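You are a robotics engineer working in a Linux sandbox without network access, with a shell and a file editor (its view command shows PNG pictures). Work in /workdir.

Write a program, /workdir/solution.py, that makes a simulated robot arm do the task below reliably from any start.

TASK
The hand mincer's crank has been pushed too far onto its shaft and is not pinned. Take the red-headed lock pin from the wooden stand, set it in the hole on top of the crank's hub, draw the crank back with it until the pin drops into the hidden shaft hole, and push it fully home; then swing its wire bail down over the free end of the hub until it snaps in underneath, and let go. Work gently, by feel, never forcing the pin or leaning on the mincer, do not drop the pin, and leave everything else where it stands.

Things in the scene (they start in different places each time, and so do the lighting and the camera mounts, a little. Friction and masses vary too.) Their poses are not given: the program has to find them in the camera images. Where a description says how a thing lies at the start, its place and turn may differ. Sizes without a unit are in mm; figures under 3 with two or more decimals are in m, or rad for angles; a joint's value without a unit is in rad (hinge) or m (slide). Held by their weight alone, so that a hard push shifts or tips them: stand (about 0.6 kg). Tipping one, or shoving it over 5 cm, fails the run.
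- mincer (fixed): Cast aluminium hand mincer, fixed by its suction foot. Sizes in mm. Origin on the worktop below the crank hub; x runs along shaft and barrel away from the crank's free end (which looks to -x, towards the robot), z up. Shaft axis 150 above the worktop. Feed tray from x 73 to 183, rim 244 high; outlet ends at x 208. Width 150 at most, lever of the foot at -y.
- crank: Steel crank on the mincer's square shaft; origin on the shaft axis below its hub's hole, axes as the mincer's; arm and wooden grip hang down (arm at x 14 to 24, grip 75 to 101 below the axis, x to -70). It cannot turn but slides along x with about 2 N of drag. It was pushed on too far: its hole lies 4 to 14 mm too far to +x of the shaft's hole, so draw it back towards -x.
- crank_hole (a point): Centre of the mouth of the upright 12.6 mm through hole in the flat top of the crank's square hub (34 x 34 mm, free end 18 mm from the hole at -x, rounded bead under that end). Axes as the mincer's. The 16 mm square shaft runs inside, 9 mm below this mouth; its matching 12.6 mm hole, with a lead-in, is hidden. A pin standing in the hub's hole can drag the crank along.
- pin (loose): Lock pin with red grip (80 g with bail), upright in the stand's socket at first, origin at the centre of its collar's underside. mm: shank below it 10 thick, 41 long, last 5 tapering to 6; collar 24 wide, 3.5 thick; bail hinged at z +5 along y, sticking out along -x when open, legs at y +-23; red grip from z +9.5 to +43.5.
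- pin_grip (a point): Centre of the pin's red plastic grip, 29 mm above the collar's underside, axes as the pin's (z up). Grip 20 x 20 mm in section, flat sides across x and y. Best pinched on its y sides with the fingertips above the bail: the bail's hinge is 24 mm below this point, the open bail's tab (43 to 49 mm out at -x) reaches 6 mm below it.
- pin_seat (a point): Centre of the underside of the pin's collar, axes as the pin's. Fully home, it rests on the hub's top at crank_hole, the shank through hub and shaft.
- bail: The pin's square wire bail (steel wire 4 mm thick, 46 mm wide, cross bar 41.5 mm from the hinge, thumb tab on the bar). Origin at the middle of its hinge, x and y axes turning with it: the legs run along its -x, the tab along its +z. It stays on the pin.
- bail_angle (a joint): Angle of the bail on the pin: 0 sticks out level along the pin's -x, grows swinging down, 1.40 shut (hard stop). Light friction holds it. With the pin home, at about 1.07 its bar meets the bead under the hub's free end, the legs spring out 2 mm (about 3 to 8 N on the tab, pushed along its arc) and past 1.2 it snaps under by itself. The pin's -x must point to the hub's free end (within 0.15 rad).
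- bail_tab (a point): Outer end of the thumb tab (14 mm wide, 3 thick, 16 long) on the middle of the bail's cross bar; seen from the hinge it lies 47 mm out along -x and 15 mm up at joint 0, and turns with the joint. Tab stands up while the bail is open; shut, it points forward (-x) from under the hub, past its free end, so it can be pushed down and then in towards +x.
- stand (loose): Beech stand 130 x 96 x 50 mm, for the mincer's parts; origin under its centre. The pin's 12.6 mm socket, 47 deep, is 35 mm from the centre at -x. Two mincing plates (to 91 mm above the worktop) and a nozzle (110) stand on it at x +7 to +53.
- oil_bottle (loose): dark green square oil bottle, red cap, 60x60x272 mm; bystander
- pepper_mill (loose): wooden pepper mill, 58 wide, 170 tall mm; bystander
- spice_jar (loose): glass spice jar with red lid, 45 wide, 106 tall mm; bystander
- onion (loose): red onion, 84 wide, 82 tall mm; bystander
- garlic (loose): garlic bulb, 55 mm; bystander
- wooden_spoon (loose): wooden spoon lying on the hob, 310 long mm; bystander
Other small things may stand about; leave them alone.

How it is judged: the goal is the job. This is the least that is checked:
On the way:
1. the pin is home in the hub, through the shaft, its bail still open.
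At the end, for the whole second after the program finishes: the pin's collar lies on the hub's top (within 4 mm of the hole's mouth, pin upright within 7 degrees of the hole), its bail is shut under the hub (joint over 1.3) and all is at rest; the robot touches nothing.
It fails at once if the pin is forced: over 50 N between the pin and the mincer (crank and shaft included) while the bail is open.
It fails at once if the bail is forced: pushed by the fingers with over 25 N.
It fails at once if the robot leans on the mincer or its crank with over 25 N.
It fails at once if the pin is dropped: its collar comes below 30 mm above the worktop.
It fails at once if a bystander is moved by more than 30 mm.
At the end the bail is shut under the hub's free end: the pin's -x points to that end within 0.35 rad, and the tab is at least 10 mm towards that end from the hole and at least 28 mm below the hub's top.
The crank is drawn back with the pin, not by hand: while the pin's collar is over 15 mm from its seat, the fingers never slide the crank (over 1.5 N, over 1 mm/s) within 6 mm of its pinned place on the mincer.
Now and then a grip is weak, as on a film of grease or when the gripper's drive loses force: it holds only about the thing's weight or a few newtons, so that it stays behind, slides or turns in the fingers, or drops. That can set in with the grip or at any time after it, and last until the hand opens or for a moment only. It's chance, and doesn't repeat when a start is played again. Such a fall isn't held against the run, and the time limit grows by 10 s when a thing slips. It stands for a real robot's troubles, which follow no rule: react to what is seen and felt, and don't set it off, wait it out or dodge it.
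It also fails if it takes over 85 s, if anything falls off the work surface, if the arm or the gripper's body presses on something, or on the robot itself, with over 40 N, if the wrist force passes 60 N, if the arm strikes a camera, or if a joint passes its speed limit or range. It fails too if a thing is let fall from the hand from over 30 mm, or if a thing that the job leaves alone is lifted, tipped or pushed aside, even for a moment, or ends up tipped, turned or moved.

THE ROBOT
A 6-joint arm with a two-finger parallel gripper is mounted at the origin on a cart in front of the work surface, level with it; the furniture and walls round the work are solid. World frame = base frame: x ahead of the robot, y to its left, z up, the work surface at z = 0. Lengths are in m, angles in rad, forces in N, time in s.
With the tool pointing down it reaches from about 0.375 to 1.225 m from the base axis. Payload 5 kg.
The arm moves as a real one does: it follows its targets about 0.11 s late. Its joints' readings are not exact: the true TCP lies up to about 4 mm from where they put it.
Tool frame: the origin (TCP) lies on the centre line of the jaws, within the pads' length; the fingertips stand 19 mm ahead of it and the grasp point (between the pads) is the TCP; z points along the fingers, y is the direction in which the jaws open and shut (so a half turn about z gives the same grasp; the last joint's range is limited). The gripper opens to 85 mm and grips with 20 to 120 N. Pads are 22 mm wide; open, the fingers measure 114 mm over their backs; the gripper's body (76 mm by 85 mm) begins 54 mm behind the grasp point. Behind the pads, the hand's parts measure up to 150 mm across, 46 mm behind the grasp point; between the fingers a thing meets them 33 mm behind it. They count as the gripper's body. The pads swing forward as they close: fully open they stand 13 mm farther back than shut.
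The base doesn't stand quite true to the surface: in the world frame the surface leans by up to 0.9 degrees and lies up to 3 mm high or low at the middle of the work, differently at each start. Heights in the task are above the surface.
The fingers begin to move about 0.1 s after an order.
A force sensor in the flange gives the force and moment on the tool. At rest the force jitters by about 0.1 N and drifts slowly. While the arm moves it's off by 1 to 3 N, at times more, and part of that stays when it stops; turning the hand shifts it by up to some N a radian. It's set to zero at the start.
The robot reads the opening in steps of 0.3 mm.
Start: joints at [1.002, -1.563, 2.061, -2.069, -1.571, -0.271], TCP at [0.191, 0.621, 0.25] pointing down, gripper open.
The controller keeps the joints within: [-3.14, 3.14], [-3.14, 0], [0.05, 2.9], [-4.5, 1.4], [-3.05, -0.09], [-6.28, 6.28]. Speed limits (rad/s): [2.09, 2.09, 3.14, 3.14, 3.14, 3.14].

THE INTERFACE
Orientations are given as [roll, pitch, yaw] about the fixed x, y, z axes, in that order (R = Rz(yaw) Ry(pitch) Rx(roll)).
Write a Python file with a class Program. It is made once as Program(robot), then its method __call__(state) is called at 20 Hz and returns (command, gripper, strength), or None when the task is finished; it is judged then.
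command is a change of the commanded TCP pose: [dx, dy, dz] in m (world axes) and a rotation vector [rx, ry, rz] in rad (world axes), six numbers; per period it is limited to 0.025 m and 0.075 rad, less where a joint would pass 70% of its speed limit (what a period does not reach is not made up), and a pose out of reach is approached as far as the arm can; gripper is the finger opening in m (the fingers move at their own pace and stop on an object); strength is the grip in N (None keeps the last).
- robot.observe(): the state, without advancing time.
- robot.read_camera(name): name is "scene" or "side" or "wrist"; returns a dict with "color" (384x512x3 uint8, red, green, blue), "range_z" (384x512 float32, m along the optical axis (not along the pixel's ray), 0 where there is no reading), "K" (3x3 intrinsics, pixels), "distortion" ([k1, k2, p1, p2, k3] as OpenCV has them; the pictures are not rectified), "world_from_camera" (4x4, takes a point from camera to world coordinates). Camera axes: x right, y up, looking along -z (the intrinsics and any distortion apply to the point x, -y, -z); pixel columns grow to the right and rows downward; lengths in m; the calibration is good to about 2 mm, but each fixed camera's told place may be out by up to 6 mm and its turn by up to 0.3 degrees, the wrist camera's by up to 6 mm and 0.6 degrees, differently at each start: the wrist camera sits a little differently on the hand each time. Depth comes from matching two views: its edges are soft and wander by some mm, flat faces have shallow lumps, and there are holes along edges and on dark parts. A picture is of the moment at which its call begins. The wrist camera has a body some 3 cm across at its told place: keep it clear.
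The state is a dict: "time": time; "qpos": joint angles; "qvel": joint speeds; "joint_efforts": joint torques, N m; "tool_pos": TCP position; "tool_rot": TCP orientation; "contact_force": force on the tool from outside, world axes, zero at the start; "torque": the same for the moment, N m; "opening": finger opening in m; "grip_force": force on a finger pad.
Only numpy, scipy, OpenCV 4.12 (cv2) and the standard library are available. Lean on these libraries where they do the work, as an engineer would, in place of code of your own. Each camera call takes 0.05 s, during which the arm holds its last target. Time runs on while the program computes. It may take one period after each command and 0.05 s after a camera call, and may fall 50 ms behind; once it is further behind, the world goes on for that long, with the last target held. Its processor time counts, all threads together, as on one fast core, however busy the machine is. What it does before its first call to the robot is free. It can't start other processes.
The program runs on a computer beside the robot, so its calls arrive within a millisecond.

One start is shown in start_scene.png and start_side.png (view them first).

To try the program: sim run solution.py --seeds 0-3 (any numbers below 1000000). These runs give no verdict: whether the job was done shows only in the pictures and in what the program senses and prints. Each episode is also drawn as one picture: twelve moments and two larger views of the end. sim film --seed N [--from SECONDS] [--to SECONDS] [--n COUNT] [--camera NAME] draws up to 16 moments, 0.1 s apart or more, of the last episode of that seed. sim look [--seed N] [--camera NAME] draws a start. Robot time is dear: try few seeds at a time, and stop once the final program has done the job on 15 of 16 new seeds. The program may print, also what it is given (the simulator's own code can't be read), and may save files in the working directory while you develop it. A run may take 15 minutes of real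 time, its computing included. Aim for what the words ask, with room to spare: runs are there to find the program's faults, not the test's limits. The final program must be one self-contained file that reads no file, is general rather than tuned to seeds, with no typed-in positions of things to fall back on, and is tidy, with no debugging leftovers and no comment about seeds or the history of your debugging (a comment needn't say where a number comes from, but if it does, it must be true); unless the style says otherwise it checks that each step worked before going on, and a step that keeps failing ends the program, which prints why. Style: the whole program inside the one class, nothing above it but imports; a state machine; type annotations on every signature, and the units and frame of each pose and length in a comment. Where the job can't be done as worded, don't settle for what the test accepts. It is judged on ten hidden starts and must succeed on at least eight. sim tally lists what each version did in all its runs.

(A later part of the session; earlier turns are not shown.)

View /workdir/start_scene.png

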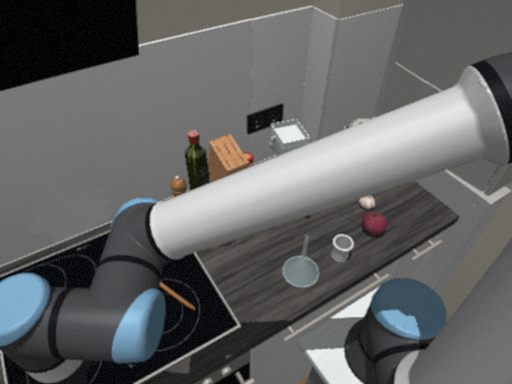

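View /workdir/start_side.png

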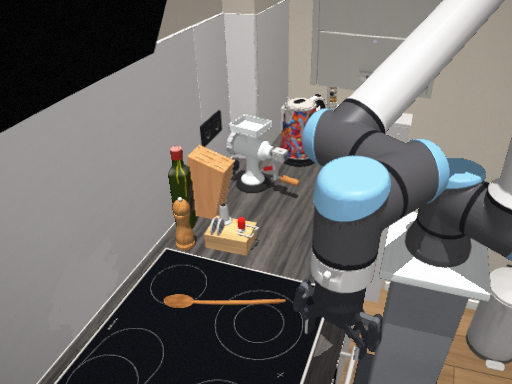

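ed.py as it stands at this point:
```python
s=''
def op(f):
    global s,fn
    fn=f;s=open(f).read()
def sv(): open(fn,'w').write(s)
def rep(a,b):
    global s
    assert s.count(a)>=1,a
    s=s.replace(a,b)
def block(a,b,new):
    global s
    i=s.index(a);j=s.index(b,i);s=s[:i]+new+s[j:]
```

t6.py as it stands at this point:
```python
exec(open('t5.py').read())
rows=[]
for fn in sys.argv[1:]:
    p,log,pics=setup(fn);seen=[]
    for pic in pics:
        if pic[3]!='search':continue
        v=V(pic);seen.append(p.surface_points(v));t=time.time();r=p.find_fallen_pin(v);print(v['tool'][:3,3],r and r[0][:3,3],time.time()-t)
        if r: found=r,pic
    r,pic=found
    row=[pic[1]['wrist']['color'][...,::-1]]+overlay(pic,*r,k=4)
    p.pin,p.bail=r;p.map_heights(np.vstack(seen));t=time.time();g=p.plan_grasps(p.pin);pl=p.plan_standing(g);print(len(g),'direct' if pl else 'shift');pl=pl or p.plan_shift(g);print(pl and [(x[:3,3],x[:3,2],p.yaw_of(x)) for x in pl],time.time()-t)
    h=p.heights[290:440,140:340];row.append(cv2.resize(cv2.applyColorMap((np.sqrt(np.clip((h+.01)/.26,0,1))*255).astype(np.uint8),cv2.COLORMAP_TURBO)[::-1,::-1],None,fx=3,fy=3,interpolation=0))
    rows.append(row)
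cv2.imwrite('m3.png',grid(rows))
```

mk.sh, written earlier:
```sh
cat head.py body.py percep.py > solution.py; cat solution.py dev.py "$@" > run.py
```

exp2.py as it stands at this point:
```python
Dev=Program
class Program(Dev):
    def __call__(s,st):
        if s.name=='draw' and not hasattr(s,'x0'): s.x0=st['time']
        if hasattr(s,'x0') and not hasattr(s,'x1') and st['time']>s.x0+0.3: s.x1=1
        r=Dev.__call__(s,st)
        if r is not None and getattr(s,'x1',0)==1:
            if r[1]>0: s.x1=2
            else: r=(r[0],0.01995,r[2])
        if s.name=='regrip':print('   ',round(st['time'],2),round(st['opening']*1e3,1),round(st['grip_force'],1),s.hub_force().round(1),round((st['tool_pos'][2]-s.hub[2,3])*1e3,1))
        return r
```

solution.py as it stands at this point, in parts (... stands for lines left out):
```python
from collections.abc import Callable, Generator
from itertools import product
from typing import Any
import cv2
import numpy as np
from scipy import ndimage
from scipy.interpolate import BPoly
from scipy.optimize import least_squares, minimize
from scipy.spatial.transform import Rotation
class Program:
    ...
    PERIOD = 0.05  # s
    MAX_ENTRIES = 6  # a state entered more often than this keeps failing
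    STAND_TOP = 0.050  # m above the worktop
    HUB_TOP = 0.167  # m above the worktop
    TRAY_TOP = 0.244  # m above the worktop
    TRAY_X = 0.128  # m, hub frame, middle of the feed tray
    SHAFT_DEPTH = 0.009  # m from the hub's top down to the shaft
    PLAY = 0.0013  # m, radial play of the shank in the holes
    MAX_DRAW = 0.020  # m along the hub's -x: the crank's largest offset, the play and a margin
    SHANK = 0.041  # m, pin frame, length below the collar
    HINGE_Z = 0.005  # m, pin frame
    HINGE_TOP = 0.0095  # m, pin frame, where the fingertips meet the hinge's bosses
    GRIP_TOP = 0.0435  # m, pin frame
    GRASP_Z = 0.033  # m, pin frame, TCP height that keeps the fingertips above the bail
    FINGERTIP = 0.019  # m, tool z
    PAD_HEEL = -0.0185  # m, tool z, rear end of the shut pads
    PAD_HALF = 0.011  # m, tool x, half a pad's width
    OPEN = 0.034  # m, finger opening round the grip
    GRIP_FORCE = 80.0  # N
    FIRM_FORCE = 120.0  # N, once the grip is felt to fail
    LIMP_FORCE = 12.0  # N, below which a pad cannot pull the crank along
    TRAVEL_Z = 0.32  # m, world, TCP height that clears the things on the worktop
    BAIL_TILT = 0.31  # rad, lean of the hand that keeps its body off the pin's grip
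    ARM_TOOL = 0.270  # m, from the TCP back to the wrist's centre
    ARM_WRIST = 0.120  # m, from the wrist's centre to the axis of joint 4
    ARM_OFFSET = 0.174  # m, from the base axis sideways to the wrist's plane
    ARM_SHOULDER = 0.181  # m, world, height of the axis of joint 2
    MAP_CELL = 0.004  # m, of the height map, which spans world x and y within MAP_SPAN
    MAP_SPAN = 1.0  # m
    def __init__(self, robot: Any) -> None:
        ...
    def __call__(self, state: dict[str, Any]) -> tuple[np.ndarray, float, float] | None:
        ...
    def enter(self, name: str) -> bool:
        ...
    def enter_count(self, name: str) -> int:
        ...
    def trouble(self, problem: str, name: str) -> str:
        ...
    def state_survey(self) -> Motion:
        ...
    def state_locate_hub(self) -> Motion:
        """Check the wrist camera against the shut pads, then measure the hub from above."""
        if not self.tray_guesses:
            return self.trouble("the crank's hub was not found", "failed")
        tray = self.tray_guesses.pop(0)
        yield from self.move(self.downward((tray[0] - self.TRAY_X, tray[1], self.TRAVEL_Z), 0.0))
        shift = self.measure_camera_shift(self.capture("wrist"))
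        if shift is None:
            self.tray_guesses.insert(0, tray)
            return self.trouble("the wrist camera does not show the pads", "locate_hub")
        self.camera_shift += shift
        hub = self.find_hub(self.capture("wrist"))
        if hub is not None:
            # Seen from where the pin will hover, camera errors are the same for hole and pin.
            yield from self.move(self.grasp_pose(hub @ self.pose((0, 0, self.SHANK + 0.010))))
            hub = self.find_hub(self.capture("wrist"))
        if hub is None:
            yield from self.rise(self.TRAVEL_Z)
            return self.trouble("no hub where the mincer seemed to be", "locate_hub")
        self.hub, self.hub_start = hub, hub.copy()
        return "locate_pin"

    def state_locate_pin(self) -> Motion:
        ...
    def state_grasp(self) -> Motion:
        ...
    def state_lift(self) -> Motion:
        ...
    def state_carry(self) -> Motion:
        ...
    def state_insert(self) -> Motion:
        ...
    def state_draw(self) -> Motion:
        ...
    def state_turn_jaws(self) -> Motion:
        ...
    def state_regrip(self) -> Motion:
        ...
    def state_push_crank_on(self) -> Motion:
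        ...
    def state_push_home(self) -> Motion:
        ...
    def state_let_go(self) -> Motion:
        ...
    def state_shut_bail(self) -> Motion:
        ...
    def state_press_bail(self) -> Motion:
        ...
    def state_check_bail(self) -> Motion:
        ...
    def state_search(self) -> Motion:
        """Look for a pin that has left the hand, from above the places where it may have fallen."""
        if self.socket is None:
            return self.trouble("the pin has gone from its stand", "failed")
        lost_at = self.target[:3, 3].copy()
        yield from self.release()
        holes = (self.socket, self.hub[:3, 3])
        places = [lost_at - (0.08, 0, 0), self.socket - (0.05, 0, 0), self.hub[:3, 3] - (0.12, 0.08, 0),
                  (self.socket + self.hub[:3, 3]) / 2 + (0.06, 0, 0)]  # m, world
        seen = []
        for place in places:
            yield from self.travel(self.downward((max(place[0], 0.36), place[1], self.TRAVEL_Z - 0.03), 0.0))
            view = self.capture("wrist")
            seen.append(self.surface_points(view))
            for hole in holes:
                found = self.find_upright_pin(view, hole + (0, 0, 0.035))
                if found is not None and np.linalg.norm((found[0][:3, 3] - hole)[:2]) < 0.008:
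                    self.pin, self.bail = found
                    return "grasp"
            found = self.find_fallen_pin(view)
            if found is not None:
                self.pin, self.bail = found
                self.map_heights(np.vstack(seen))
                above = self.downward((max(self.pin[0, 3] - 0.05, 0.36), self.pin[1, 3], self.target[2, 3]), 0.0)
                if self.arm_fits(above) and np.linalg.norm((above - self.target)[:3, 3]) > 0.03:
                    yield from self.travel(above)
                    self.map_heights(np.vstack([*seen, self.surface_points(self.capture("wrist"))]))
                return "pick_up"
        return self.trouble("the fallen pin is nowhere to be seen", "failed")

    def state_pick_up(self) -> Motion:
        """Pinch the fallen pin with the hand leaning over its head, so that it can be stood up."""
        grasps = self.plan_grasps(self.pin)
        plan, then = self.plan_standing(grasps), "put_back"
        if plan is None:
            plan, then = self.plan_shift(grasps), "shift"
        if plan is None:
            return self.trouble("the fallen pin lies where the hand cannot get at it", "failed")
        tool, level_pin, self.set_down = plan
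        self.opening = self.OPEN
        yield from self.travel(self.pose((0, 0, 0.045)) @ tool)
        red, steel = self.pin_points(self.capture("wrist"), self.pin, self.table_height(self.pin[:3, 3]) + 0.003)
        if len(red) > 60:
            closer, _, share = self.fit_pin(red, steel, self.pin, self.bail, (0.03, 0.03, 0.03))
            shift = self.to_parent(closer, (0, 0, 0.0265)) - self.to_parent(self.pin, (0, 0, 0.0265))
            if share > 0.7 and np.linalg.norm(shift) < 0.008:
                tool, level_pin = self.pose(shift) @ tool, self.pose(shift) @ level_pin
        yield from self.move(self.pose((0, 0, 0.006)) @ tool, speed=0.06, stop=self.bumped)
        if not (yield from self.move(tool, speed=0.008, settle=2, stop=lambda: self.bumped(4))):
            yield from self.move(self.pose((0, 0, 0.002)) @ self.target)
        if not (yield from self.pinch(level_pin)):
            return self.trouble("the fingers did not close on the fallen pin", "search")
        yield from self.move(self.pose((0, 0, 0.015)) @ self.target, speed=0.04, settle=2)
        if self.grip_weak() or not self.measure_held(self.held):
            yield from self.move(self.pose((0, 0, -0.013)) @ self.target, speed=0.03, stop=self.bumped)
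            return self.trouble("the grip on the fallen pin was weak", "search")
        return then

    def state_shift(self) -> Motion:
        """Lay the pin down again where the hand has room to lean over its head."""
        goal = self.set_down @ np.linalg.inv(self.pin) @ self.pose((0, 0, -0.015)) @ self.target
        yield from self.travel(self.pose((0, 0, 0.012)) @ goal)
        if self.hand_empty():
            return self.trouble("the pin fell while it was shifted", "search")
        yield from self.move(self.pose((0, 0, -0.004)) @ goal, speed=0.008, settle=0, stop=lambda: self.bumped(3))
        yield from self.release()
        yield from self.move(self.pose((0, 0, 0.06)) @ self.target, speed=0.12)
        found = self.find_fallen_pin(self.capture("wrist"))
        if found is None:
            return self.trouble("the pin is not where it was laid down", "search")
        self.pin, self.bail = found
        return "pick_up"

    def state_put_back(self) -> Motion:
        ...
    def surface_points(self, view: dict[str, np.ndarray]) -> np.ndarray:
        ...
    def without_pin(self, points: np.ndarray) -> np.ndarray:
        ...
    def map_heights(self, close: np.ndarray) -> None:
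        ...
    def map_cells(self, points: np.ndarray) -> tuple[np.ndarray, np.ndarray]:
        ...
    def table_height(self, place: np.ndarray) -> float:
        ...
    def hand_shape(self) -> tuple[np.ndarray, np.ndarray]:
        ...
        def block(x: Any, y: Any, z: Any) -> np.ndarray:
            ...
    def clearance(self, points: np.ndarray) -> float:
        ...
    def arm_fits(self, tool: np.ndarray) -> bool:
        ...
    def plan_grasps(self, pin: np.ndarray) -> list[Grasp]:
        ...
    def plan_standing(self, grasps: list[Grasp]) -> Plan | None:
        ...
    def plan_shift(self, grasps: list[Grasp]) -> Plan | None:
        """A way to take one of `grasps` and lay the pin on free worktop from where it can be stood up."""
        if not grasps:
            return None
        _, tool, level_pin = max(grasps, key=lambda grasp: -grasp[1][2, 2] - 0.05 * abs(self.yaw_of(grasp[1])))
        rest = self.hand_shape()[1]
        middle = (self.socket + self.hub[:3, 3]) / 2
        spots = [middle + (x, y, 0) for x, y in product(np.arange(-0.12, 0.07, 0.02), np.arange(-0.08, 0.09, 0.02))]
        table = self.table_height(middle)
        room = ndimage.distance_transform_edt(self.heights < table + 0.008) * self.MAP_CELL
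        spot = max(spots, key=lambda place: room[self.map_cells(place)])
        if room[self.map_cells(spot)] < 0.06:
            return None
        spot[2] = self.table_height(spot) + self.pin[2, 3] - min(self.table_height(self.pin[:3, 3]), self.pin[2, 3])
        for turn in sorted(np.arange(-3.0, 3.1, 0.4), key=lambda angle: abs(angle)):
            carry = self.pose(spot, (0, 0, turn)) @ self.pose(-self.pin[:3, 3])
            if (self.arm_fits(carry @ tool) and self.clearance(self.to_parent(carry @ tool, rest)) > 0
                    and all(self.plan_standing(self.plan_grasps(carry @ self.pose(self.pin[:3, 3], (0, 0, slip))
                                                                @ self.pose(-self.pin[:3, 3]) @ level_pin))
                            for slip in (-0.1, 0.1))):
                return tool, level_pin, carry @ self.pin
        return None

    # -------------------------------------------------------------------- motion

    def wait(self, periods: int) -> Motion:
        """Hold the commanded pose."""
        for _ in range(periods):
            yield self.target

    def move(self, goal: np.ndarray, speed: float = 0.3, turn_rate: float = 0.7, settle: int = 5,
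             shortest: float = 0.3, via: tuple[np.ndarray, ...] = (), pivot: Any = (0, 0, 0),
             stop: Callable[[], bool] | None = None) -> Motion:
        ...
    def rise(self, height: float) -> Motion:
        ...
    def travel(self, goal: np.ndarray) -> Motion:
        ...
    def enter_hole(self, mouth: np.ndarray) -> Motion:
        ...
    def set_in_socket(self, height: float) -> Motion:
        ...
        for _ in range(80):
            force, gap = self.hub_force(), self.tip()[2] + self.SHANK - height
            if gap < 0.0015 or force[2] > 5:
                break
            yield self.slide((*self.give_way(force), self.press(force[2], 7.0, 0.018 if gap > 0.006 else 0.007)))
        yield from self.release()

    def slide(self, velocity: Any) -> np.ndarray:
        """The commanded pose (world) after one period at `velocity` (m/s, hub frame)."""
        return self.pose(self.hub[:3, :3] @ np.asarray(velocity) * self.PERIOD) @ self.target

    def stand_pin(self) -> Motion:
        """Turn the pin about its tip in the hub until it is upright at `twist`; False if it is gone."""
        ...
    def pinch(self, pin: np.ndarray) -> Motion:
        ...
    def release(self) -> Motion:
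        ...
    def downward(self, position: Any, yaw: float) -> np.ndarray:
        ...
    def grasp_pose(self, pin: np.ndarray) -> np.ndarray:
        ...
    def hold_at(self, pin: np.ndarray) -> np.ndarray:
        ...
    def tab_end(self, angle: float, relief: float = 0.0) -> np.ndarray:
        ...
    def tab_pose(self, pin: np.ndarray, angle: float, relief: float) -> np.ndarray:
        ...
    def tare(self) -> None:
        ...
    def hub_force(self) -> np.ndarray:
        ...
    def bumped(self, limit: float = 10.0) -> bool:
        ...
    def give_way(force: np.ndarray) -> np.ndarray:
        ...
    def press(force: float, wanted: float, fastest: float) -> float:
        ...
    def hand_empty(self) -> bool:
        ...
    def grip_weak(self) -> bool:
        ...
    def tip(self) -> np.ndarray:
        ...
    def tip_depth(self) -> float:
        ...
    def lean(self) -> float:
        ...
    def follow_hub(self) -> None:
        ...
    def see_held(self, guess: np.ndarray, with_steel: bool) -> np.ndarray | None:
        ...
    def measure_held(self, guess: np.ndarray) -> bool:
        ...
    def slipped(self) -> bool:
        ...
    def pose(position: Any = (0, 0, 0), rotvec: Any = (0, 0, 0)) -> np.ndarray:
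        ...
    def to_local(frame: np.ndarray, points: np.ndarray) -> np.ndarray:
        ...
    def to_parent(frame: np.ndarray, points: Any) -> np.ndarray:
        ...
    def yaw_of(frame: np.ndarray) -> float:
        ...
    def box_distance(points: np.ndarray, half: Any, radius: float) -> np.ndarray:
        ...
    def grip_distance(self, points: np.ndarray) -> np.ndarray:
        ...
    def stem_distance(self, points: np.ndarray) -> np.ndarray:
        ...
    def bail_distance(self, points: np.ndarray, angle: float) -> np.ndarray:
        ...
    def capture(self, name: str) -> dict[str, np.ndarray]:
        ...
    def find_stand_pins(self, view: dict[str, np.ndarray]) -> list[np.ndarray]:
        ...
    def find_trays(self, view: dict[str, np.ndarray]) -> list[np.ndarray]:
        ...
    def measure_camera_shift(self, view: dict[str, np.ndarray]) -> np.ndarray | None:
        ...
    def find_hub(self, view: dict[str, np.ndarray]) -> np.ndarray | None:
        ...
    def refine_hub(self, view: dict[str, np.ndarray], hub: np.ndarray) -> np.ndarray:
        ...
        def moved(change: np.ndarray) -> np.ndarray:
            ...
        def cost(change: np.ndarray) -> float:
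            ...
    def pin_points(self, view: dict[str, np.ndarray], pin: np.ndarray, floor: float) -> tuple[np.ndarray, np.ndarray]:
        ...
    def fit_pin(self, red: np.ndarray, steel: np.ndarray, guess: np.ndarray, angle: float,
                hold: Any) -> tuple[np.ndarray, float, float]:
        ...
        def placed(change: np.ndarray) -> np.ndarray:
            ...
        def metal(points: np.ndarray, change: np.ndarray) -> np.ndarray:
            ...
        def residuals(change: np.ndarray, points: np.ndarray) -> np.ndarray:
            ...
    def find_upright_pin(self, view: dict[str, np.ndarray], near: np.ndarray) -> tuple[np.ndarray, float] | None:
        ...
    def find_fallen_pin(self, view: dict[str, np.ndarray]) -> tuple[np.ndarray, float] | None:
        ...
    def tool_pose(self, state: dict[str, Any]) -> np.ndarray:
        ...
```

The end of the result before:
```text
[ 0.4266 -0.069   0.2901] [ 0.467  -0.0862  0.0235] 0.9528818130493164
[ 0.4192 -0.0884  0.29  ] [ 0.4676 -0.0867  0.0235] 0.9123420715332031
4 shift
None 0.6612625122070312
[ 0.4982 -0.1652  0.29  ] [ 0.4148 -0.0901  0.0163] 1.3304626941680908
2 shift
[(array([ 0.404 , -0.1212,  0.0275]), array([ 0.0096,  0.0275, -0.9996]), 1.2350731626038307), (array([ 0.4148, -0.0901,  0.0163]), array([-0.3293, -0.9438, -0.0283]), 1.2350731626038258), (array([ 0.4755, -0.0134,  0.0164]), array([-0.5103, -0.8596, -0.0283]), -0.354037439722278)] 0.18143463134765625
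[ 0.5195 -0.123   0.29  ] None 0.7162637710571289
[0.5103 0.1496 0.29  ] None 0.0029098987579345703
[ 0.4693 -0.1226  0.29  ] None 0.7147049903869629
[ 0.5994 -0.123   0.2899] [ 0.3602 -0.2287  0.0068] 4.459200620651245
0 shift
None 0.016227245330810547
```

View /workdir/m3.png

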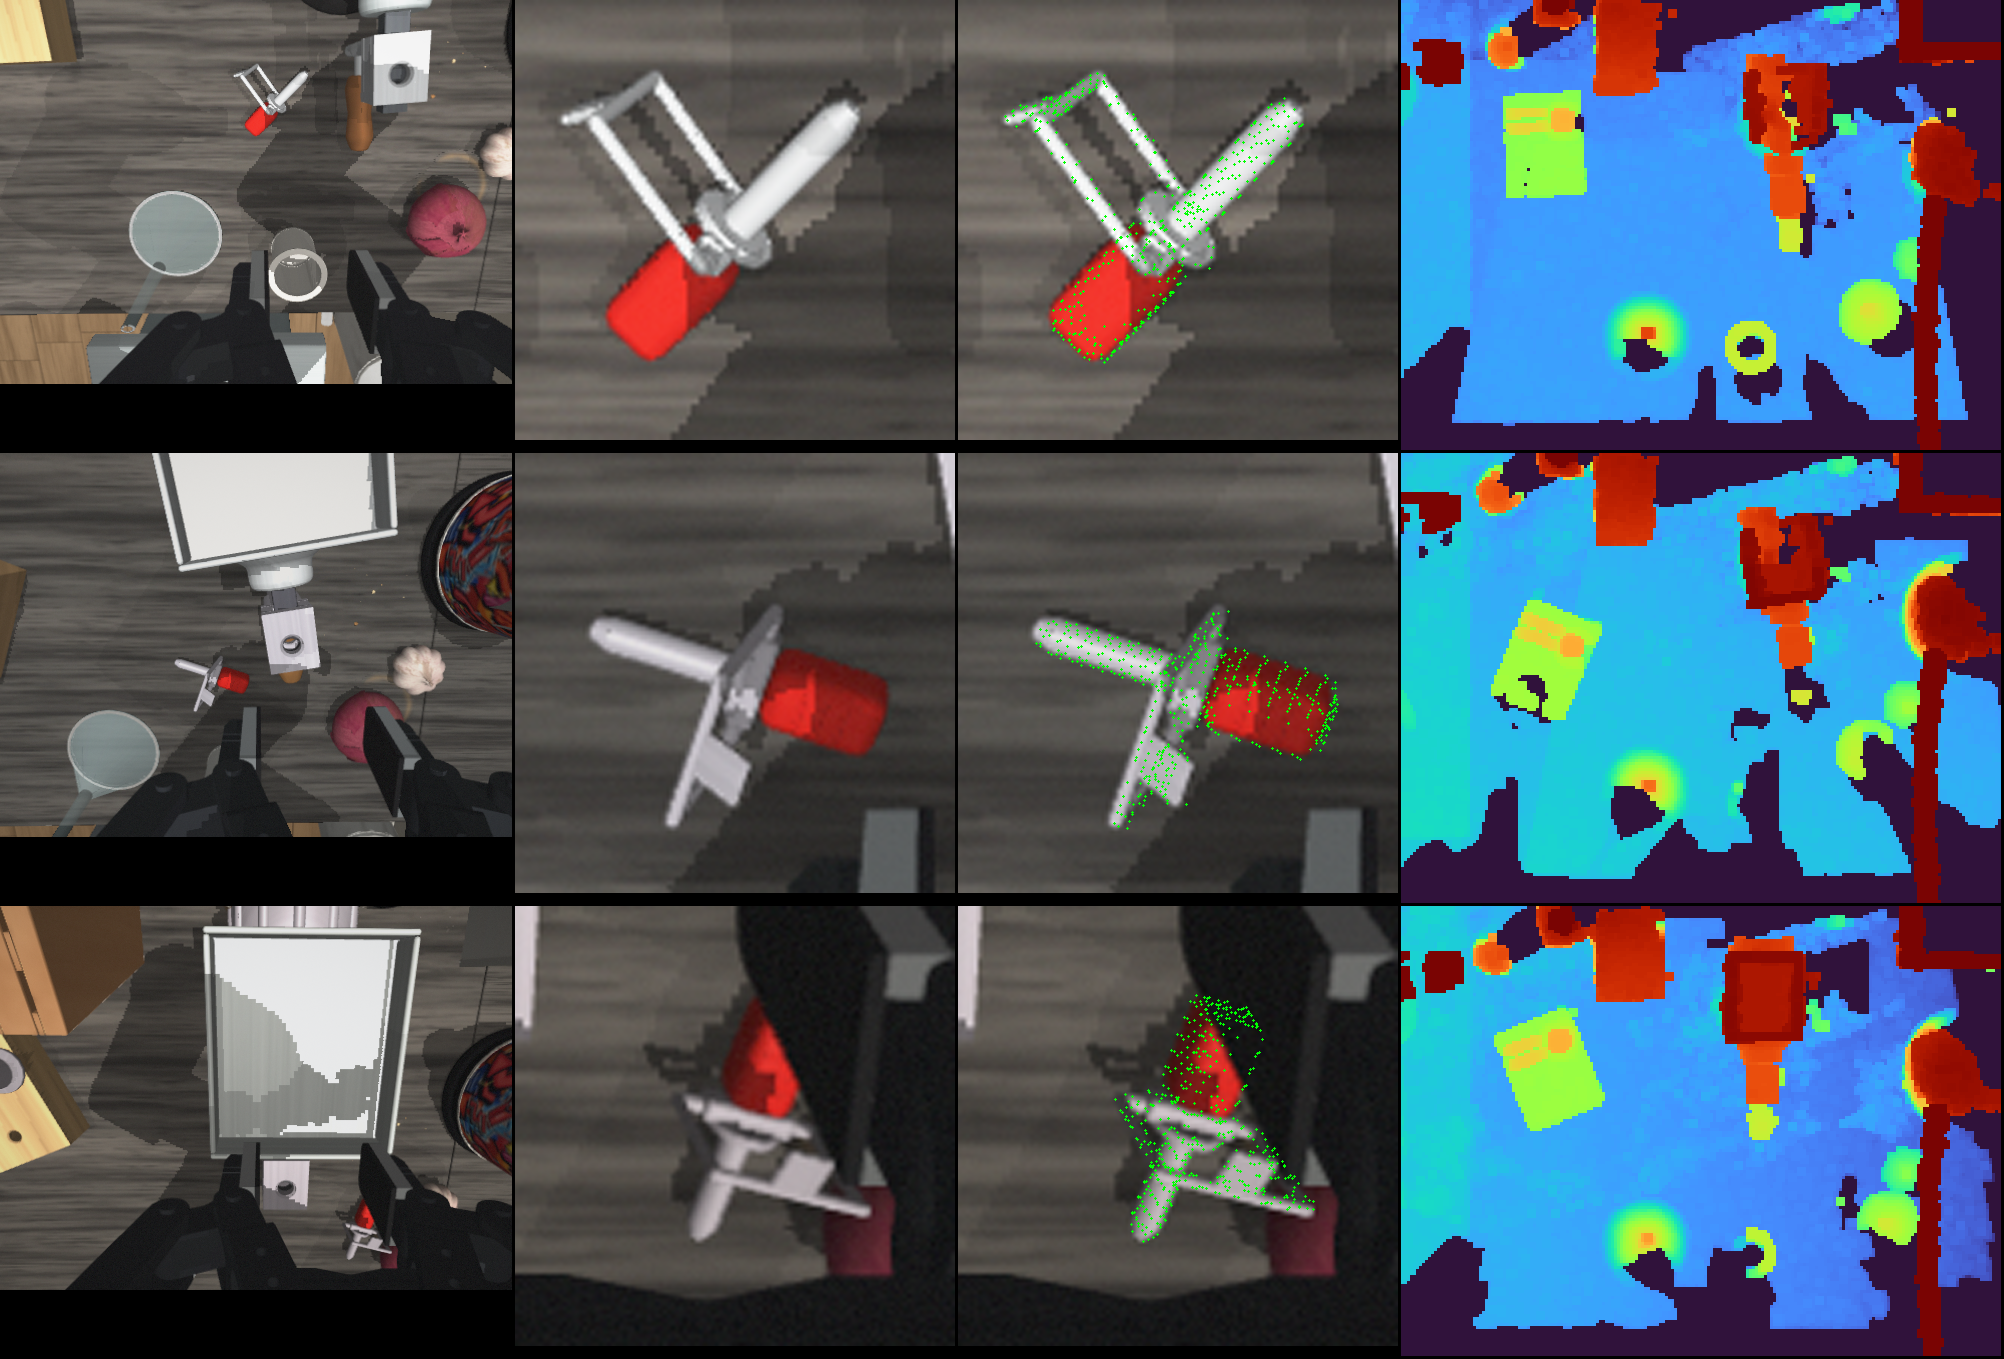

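```bash
cd /workdir; cat > t9.py <<'E'
exec(open('t5.py').read())
p,log,pics=setup(sys.argv[1]);S=[q for q in pics if q[3]=='search' and 'wrist' in q[1]];seen=[p.surface_points(V(q)) for q in S]
p.pin,p.bail=p.find_fallen_pin(V(S[-1]));p.map_heights(np.vstack(seen))
g=p.plan_grasps(p.pin);print([(round(c,2),t[:3,2],round(p.yaw_of(t),2)) for c,t,l in g])
for spot in ([.47,0,0],[.43,0.02,0],[.43,-.04,0]):
  for turn in np.arange(-3,3.1,.6):
    carry=p.pose(np.array(spot)+[0,0,p.pin[2,3]],(0,0,turn))@p.pose(-p.pin[:3,3]);G=p.plan_grasps(carry@p.pin)
    print(spot,round(turn,1),(carry@p.pin)[:2,2],p.arm_fits(carry@g[0][1]),[round(float(np.arccos(-t[:3,2]@l[:3,2])),2) for c,t,l in G[:5]],p.plan_standing(G) is not None)
E
OMP_NUM_THREADS=1 python3 t9.py d/r_1573902.pkl
```

```text
[(2.45, array([ 0.1812, -0.163 , -0.9698]), -0.73), (2.7, array([ 0.1812, -0.163 , -0.9698]), 2.41), (3.03, array([ 0.0936, -0.0842, -0.992 ]), 2.41), (3.44, array([ 0.0046, -0.0041, -1.    ]), 2.41)]
[0.47, 0, 0] -3.0 [ 0.7756 -0.5204] False [1.81, 1.81, 1.93, 1.93] False
[0.47, 0, 0] -2.4 [0.9339 0.0084] True [1.57, 1.81, 1.69, 1.93, 1.81] False
[0.47, 0, 0] -1.8 [0.7661 0.5343] True [1.69, 1.57, 1.69, 1.81, 1.81] False
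[0.47, 0, 0] -1.2 [0.3306 0.8735] True [1.09, 1.21, 1.33, 1.45, 1.45] True
[0.47, 0, 0] -0.6 [-0.2204  0.9076] True [1.57, 1.57, 1.69, 1.69, 1.81] False
[0.47, 0, 0] 0.0 [-0.6943  0.6247] True [1.69, 1.69, 1.81, 1.81, 1.93] False
[0.47, 0, 0] 0.6 [-0.9258  0.1235] True [1.69, 1.81, 1.93, 1.93] False
[0.47, 0, 0] 1.2 [-0.8338 -0.4208] True [1.57, 1.69, 1.57, 1.69, 1.81] False
[0.47, 0, 0] 1.8 [-0.4506 -0.8181] True [1.09, 1.21, 1.33, 1.45, 1.57] True
[0.47, 0, 0] 2.4 [ 0.0901 -0.9296] True [1.57, 1.69, 1.81, 1.93] False
[0.47, 0, 0] 3.0 [ 0.5992 -0.7164] False [1.81, 1.93, 1.93] False
[0.43, 0.02, 0] -3.0 [ 0.7756 -0.5204] True [1.69, 1.69, 1.81, 1.81, 1.93] False
[0.43, 0.02, 0] -2.4 [0.9339 0.0084] True [1.57, 1.69, 1.57, 1.81, 1.69] False
[0.43, 0.02, 0] -1.8 [0.7661 0.5343] True [1.57, 1.69, 1.57, 1.69, 1.81] False
[0.43, 0.02, 0] -1.2 [0.3306 0.8735] True [1.21, 1.33, 1.45, 1.45, 1.57] False
[0.43, 0.02, 0] -0.6 [-0.2204  0.9076] True [1.57, 1.57, 1.69, 1.69, 1.81] False
[0.43, 0.02, 0] 0.0 [-0.6943  0.6247] True [1.69, 1.69, 1.81, 1.81, 1.93] False
[0.43, 0.02, 0] 0.6 [-0.9258  0.1235] False [1.81, 1.93] False
[0.43, 0.02, 0] 1.2 [-0.8338 -0.4208] False [1.81, 1.81, 1.93, 1.93] False
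[0.43, 0.02, 0] 1.8 [-0.4506 -0.8181] True [1.21, 1.21, 1.33, 1.33, 1.45] False
[0.43, 0.02, 0] 2.4 [ 0.0901 -0.9296] True [1.45, 1.57, 1.69, 1.81, 1.93] False
[0.43, 0.02, 0] 3.0 [ 0.5992 -0.7164] True [1.69, 1.69, 1.81, 1.81, 1.93] False
[0.43, -0.04, 0] -3.0 [ 0.7756 -0.5204] False [1.81, 1.93] False
[0.43, -0.04, 0] -2.4 [0.9339 0.0084] False [1.81, 1.93, 1.81, 1.93] False
[0.43, -0.04, 0] -1.8 [0.7661 0.5343] True [1.57, 1.57, 1.69, 1.69, 1.81] False
[0.43, -0.04, 0] -1.2 [0.3306 0.8735] True [1.21, 1.33, 1.33, 1.45, 1.45] False
[0.43, -0.04, 0] -0.6 [-0.2204  0.9076] True [1.57, 1.57, 1.69, 1.69, 1.81] False
[0.43, -0.04, 0] 0.0 [-0.6943  0.6247] True [1.69, 1.81, 1.93] False
[0.43, -0.04, 0] 0.6 [-0.9258  0.1235] False [1.81, 1.93, 1.81, 1.93] False
[0.43, -0.04, 0] 1.2 [-0.8338 -0.4208] True [1.69, 1.81, 1.69, 1.81, 1.93] False
[0.43, -0.04, 0] 1.8 [-0.4506 -0.8181] True [1.33, 1.33, 1.45, 1.45, 1.57] False
[0.43, -0.04, 0] 2.4 [ 0.0901 -0.9296] True [1.81, 1.93] False
[0.43, -0.04, 0] 3.0 [ 0.5992 -0.7164] False [1.81, 1.93] False
```

```bash
cd /workdir; python3 - <<'E'
from ed import *
op('body.py')
block("        _, tool, level_pin = max(grasps","    # -------------------------------------------------------------------- motion",'''        _, tool, level_pin = max(grasps, key=lambda grasp: -grasp[1][2, 2] - 0.1 * abs(self.yaw_of(grasp[1])))
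        rest = self.hand_shape()[1]
        flat = (self.heights > -0.009) & (self.heights < self.table_height(self.socket) + 0.014)
        room = ndimage.distance_transform_edt(ndimage.binary_closing(flat, iterations=1)) * self.MAP_CELL
        spots = [self.socket + (x, y, 0) for x, y in product(np.arange(-0.14, 0.05, 0.03), np.arange(-0.21, 0.25, 0.03))]
        spots.sort(key=lambda spot: -room[self.map_cells(spot)])
        head = np.arctan2(self.pin[1, 2], self.pin[0, 2])  # rad, world, where the grip points
        for spot, heading in product(spots[:12], (1.6, 1.1, 2.0, -1.6)):  # sideways the arm has most room
            if room[self.map_cells(spot)] < 0.06:
                break
            spot[2] = self.table_height(spot) + self.pin[2, 3] - self.table_height(self.pin[:3, 3])
            carry = self.pose(spot, (0, 0, heading - head)) @ self.pose(-self.pin[:3, 3])
            if self.arm_fits(carry @ tool) and self.clearance(self.to_parent(carry @ tool, rest)) > 0:
                again = self.plan_grasps(carry @ level_pin)
                if self.plan_standing(again) is not None and self.plan_standing(again[1:]) is not None:
                    return tool, level_pin, carry @ self.pin
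        return None

''')
rep('''        goal = self.set_down @ np.linalg.inv(self.pin) @ self.pose((0, 0, -0.015)) @ self.target
        yield from self.travel(self.pose((0, 0, 0.012)) @ goal)
''','''        goal = self.set_down @ np.linalg.inv(self.pin) @ self.pose((0, 0, -0.015)) @ self.target
        yield from self.travel(self.pose((0, 0, 0.010)) @ goal)
''')
rep('''        yield from self.move(self.pose((0, 0, -0.004)) @ goal, speed=0.008, settle=0, stop=lambda: self.bumped(3))
''','''        yield from self.touch_down(0.020)
''')
rep('''        if not (yield from self.move(tool, speed=0.008, settle=2, stop=lambda: self.bumped(4))):
''','''        if (yield from self.touch_down(0.006)):
''')
rep('''    def slide(''','''    def touch_down(self, most: float) -> Motion:
        """Go down slowly by `most` (m); True if something was touched before that."""
        self.tare()
        for _ in range(round(most / (0.008 * self.PERIOD))):
            if np.linalg.norm(self.hub_force()) > 3:
                return True
            yield self.slide((0, 0, -0.008))
        return False

    def slide(''')
rep('''        yield from self.move(self.downward((tray[0] - self.TRAY_X, tray[1], self.TRAVEL_Z), 0.0))
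''','''        look = self.downward((tray[0] - self.TRAY_X, tray[1], self.TRAVEL_Z), 0.0)
        tall = self.room[self.room[:, 2] > self.TRAVEL_Z - 0.02]
        if (np.linalg.norm((tall - look[:3, 3])[:, :2], axis=1) < 0.08).sum() > 30:
            return self.trouble("no room for the hand over what seemed to be the mincer", "locate_hub")
        yield from self.move(look)
''')
rep("self.hub[:3, 3] - (0.12, 0.08, 0)","self.hub[:3, 3] - (0.12, 0, 0)")
sv()
op('exp2.py');rep("0.01995","0.0201");rep("if s.name=='regrip':print","if s.name=='regrip' and len(s.log)%2:print");sv()
E
sh mk.sh exp2.py; cp run.py run2.py; sh mk.sh exp3.py; OMP_NUM_THREADS=1 python3 t6.py d/r_1573902.pkl d/r_1665398.pkl; sim run run2.py --seeds 20 > o2.txt &  sim run run.py --seeds 21-23 > o3.txt; wait; cat o2.txt o3.txt | grep -v -e '-> locate_hub' -e 'locate_pin -> grasp'
```

```text
[ 0.4266 -0.069   0.2901] [ 0.467  -0.0862  0.0235] 0.7214841842651367
[ 0.4192 -0.0884  0.29  ] [ 0.4676 -0.0867  0.0235] 0.6579036712646484
4 shift
[(array([ 0.4447, -0.0661,  0.0235]), array([ 0.1812, -0.163 , -0.9698]), -0.7326194006827704), (array([ 0.4676, -0.0867,  0.0235]), array([-0.6943,  0.6247, -0.3573]), -2.303415727477667), (array([0.4522, 0.3173, 0.0265]), array([-0.0273,  0.9336, -0.3573]), -3.137544536123161)] 0.3211696147918701
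[ 0.4982 -0.1652  0.29  ] [ 0.4148 -0.0901  0.0163] 1.4681370258331299
2 shift
[(array([ 0.404 , -0.1212,  0.0275]), array([ 0.0096,  0.0275, -0.9996]), 1.2350731626038307), (array([ 0.4148, -0.0901,  0.0163]), array([-0.3293, -0.9438, -0.0283]), 1.2350731626038258), (array([ 0.4927, -0.0008,  0.0162]), array([-0.416 ,  0.9089, -0.0283]), -2.5307032559159013)] 0.2498021125793457
seed 20: ran (22.44 s, 0.59 s of it while the program computed)
  peaks (forces smoothed over 0.04 s; joint_speed as a share of its limit): {'wrist_N': 5.01, 'joint_speed': 0.57}
  printed:
      [4.1] locate_hub -> locate_pin hub [ 0.4833 -0.1784  0.1692] 0.01 cam [-0.6  0.4  1.4]
      [8.1] grasp -> lift pin [0.4663 0.1396 0.0488] -0.409 -0.15 held [ 0.7  0.8 33.2] -0.031 78
      [8.7] lift -> carry 
      [11.2] carry -> insert  held [ 0.1 -0.5 33.1] -0.012 78
      [14.7] insert -> draw  tip [ 0.   0.  -9.2] Fmax 4.7
      [15.3] grip force 0.0 in draw
    15.3 s: the grip has gone limp at the hub; next: regrip
      [15.3] draw -> regrip  tip [-1.9 -0.  -9.6] Fmax 4.9
        15.28 20.1 0.0 [ 0.8 -0.1  0.2] 64.5
        15.43 20.1 0.0 [0.3 0.1 0.5] 64.3
        15.53 20.1 0.0 [0.4 0.  0.5] 63.8
        15.62 20.1 0.0 [-0.3 -0.4  0.2] 62.9
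        15.72 20.1 0.0 [ 0.2 -0.2  0.1] 62.4
        15.82 20.1 0.0 [0.4 0.1 0.6] 62.3
        15.93 20.1 0.0 [ 0.1 -0.1  0.7] 62.2
        16.02 20.1 0.0 [ 0.4 -0.3  0.5] 62.0
        16.12 20.1 0.0 [0.4 0.1 0.5] 61.5
        16.23 20.1 0.0 [0.6 0.1 0.8] 61.0
        16.32 20.1 0.0 [ 0.1 -0.3  0.6] 60.5
        16.43 20.1 0.0 [ 0.3 -0.4  0.2] 60.0
        16.52 20.1 0.0 [ 0.  -0.4  0.6] 59.5
        16.62 20.1 0.0 [ 0.6 -0.1  0.7] 59.0
        16.73 20.1 0.0 [0.3 0.  0.8] 58.5
        16.82 20.1 0.0 [ 0.2 -0.1  0.6] 58.0
        16.93 20.1 0.0 [ 0.2 -0.5  0.8] 57.5
        17.02 20.1 0.0 [ 0.1 -0.2  0.7] 57.0
        17.12 20.1 0.0 [-0.  -0.4  0.6] 56.5
        17.23 20.1 0.0 [ 0.5 -0.4  0.7] 56.0
        17.32 20.1 0.0 [ 0.3 -0.6  0.5] 55.5
        17.43 20.1 0.0 [ 0.4 -0.8  0.5] 55.0
        17.52 20.1 0.0 [-0.1 -0.4  0.5] 54.5
        17.62 20.1 0.0 [0.2 0.1 0.8] 54.0
        17.73 20.1 0.0 [-0.1 -0.2  0.6] 53.5
        17.82 20.1 0.0 [ 0.  -0.5  0.3] 53.0
        17.98 20.1 0.0 [ 0.1 -0.1  0.7] 52.4
    18.1 s: the pin fell at the hub; next: search
      [18.1] regrip -> search  held [-0.1  0.9 32.8] -0.03 0 tip [  0.5  -0.5 -21.2] Fmax 1.4
      [20.9] search -> pick_up pin [ 0.351 -0.186  0.013] zaxis [ 1.    0.04 -0.05] xaxis [-0.05  0.02 -1.  ] 0.26
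    20.9 s: the fallen pin lies where the hand cannot get at it; next: failed
      [20.9] pick_up -> failed tool [ 0.36  -0.186  0.29 ] [ 0. -0. -1.] held [-0.1  0.9 32.8] [-0.03  0.01 -1.  ] setyaw 0.0 0.26
    Giving up: the fallen pin lies where the hand cannot get at it.
      saved /workdir/d/r_1789260.pkl q3max 2.50
seed 20 drawn, picture: /workdir/pics/film_23_20.png
1 run
seed 21: ran (14.25 s, 0.95 s of it while the program computed)
  peaks (forces smoothed over 0.04 s; joint_speed as a share of its limit): {'wrist_N': 6.18, 'joint_speed': 0.5}
  printed:
      [3.8] locate_hub -> locate_pin hub [ 0.523  -0.0659  0.1691] 0.04 cam [-2.2  0.5  0.8]
      [7.5] grasp -> lift pin [0.524  0.1766 0.0503] 0.19 0.02 held [-0.6  1.  33.2] 0.016 78
      [8.1] lift -> carry 
      TEST DROP at [0.524 0.158 0.239]
      [9.2] grip force 0.0 in carry
    9.6 s: the pin fell on the way; next: search
      [9.6] carry -> search  held [-0.6  1.  33.2] 0.016 0
      [12.6] search -> pick_up pin [ 0.553 -0.051  0.026] zaxis [-0.88 -0.29 -0.36] xaxis [-0.26  0.96 -0.14] 0.76
    12.6 s: the fallen pin lies where the hand cannot get at it; next: failed
      [12.6] pick_up -> failed tool [ 0.503 -0.051  0.29 ] [-0. -0. -1.] held [-0.6  1.  33.2] [ 0.02  0.01 -1.  ] setyaw 0.0 0.76
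    Giving up: the fallen pin lies where the hand cannot get at it.
      saved /workdir/d/r_664721.pkl q3max 2.38
seed 22: stopped at 88.77 s: the program stopped with an error, or used up its computing time (88.77 s, 1.32 s of it while the program computed)
  peaks (forces smoothed over 0.04 s; joint_speed as a share of its limit): {'wrist_N': 8.43, 'joint_speed': 0.67}
  printed:
    Traceback (most recent call last):
      File "/workdir/run.py", line 1204, in __call__
        r=Dev.__call__(s,st)
      File "/workdir/run.py", line 1197, in __call__
        if r is None: print('  saved',s.dump(),'q3max %.2f'%max(l[0]['qpos'][2] for l in s.log))
                                      ~~~~~~^^
      File "/workdir/run.py", line 1186, in dump
        fn='/workdir/d/r_%d.pkl'%round(abs(s.hub_start[0,3])*1e4+abs(s.hub_start[1,3])*1e7);pickle.dump((s.log,s.pics),open(fn,'wb'));return fn
                                                                                            ~~~~~~~~~~~^^^^^^^^^^^^^^^^^^^^^^^^^^^^^^
    OSError: [Errno 27] File too large
      [4.1] locate_hub -> locate_pin hub [ 0.4966 -0.1569  0.1658] 0.081 cam [ 2.1 -0.1 -2.8]
      [7.9] grasp -> lift pin [0.5323 0.1674 0.0472] -0.129 -0.0 held [-0.2  0.5 33.2] -0.002 78
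      [8.5] lift -> carry 
      TEST DROP at [0.528 0.131 0.246]
      [9.9] grip force 0.0 in carry
    10.2 s: the pin fell on the way; next: search
      [10.2] carry -> search  held [-0.2  0.5 33.2] -0.002 0
      [11.7] search -> pick_up pin [ 0.47  -0.03   0.023] zaxis [-0.74  0.57 -0.35] xaxis [-0.63 -0.77  0.08] 0.22
    18.3 s: the grip on the fallen pin was weak; next: search
      [18.3] pick_up -> search tool [ 0.446 -0.012  0.023] [-0.  0. -1.] held [31.   0.5 -1. ] [-0.94 -0.    0.33] setyaw 3.14 0.22
      [22.2] search -> pick_up pin [ 0.472 -0.029  0.023] zaxis [-0.77  0.52 -0.36] xaxis [-0.58 -0.81  0.06] 0.2
      [27.7] pick_up -> shift tool [ 0.446 -0.012  0.037] [ 0. -0. -1.] held [30.6  1.  -0.3] [-0.94 -0.01  0.33] setyaw -3.13 0.18
      [35.3] shift -> pick_up pin [0.424 0.318 0.031] zaxis [-0.06  0.88 -0.48] xaxis [-0.99  0.01  0.15] 0.26
      [42.5] pick_up -> put_back tool [0.421 0.346 0.039] [ 0.06 -0.89 -0.45] held [18.3  0.6 25.9] [-0.75 -0.02 -0.66] setyaw 0.0 0.16
      [59.7] put_back -> locate_pin tool [0.532 0.167 0.279] [ 0. -0. -1.] held [18.3  0.7 25.8] [-0.75 -0.01 -0.66] setyaw 0.0 0.15
      [62.7] grasp -> lift pin [0.5326 0.1678 0.0472] 0.029 -0.02 held [-0.  -0.4 33.3] -0.01 78
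      [62.8] grip force 78.0 in lift
      [63.3] lift -> carry 
      [65.9] carry -> insert  held [-0.4  0.  33.2] 0.003 78
      [69.3] insert -> draw  tip [-0.   0.  -8.9] Fmax 3.3
      [74.1] draw -> push_home  tip [ -9.5   0.1 -18.1] Fmax 5.5
      [76.4] push_home -> let_go  tip [ -9.9  -0.2 -40.9] Fmax 9.2
      [77.4] let_go -> shut_bail pin in hub [-0.7  0.5  0.1] -0.061 -0.0
      [83.6] shut_bail -> press_bail  Fmax 2.9
      [87.4] press_bail -> check_bail stop edge [-19.3   0.2 -44.2] F 4.5
      [88.7] check_bail -> done pin in hub [ 1.  -1.9  0.1] -0.061 -0.0
    Done: the pin is home and its bail is shut.
seed 23: ran (18.75 s, 0.9 s of it while the program computed)
  peaks (forces smoothed over 0.04 s; joint_speed as a share of its limit): {'wrist_N': 4.89, 'joint_speed': 0.54}
  printed:
      [4.0] locate_hub -> locate_pin hub [ 0.5035 -0.1084  0.1706] -0.199 cam [1.  0.2 4. ]
      [7.7] grasp -> lift pin [0.4671 0.1268 0.0513] -0.091 0.02 held [ 0.5 -0.4 33.2] -0.011 78
      [8.3] lift -> carry 
      TEST DROP at [0.485 0.013 0.273]
      [9.9] grip force 0.0 in carry
    10.5 s: the pin fell on the way; next: search
      [10.5] carry -> search  held [ 0.5 -0.4 33.2] -0.011 0
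      [17.1] search -> pick_up pin [0.559 0.031 0.014] zaxis [ 0.98 -0.21 -0.05] xaxis [-0.05  0.03 -1.  ] 0.03
    17.1 s: the fallen pin lies where the hand cannot get at it; next: failed
      [17.1] pick_up -> failed tool [0.509 0.031 0.29 ] [-0. -0. -1.] held [ 0.5 -0.4 33.2] [-0.01 -0.   -1.  ] setyaw 0.0 0.03
    Giving up: the fallen pin lies where the hand cannot get at it.
      saved /workdir/d/r_1088755.pkl q3max 2.50
seed 21 drawn, picture: /workdir/pics/film_26_21.png
seed 22 drawn, picture: /workdir/pics/film_26_22.png
seed 23 drawn, picture: /workdir/pics/film_26_23.png
3 run
```

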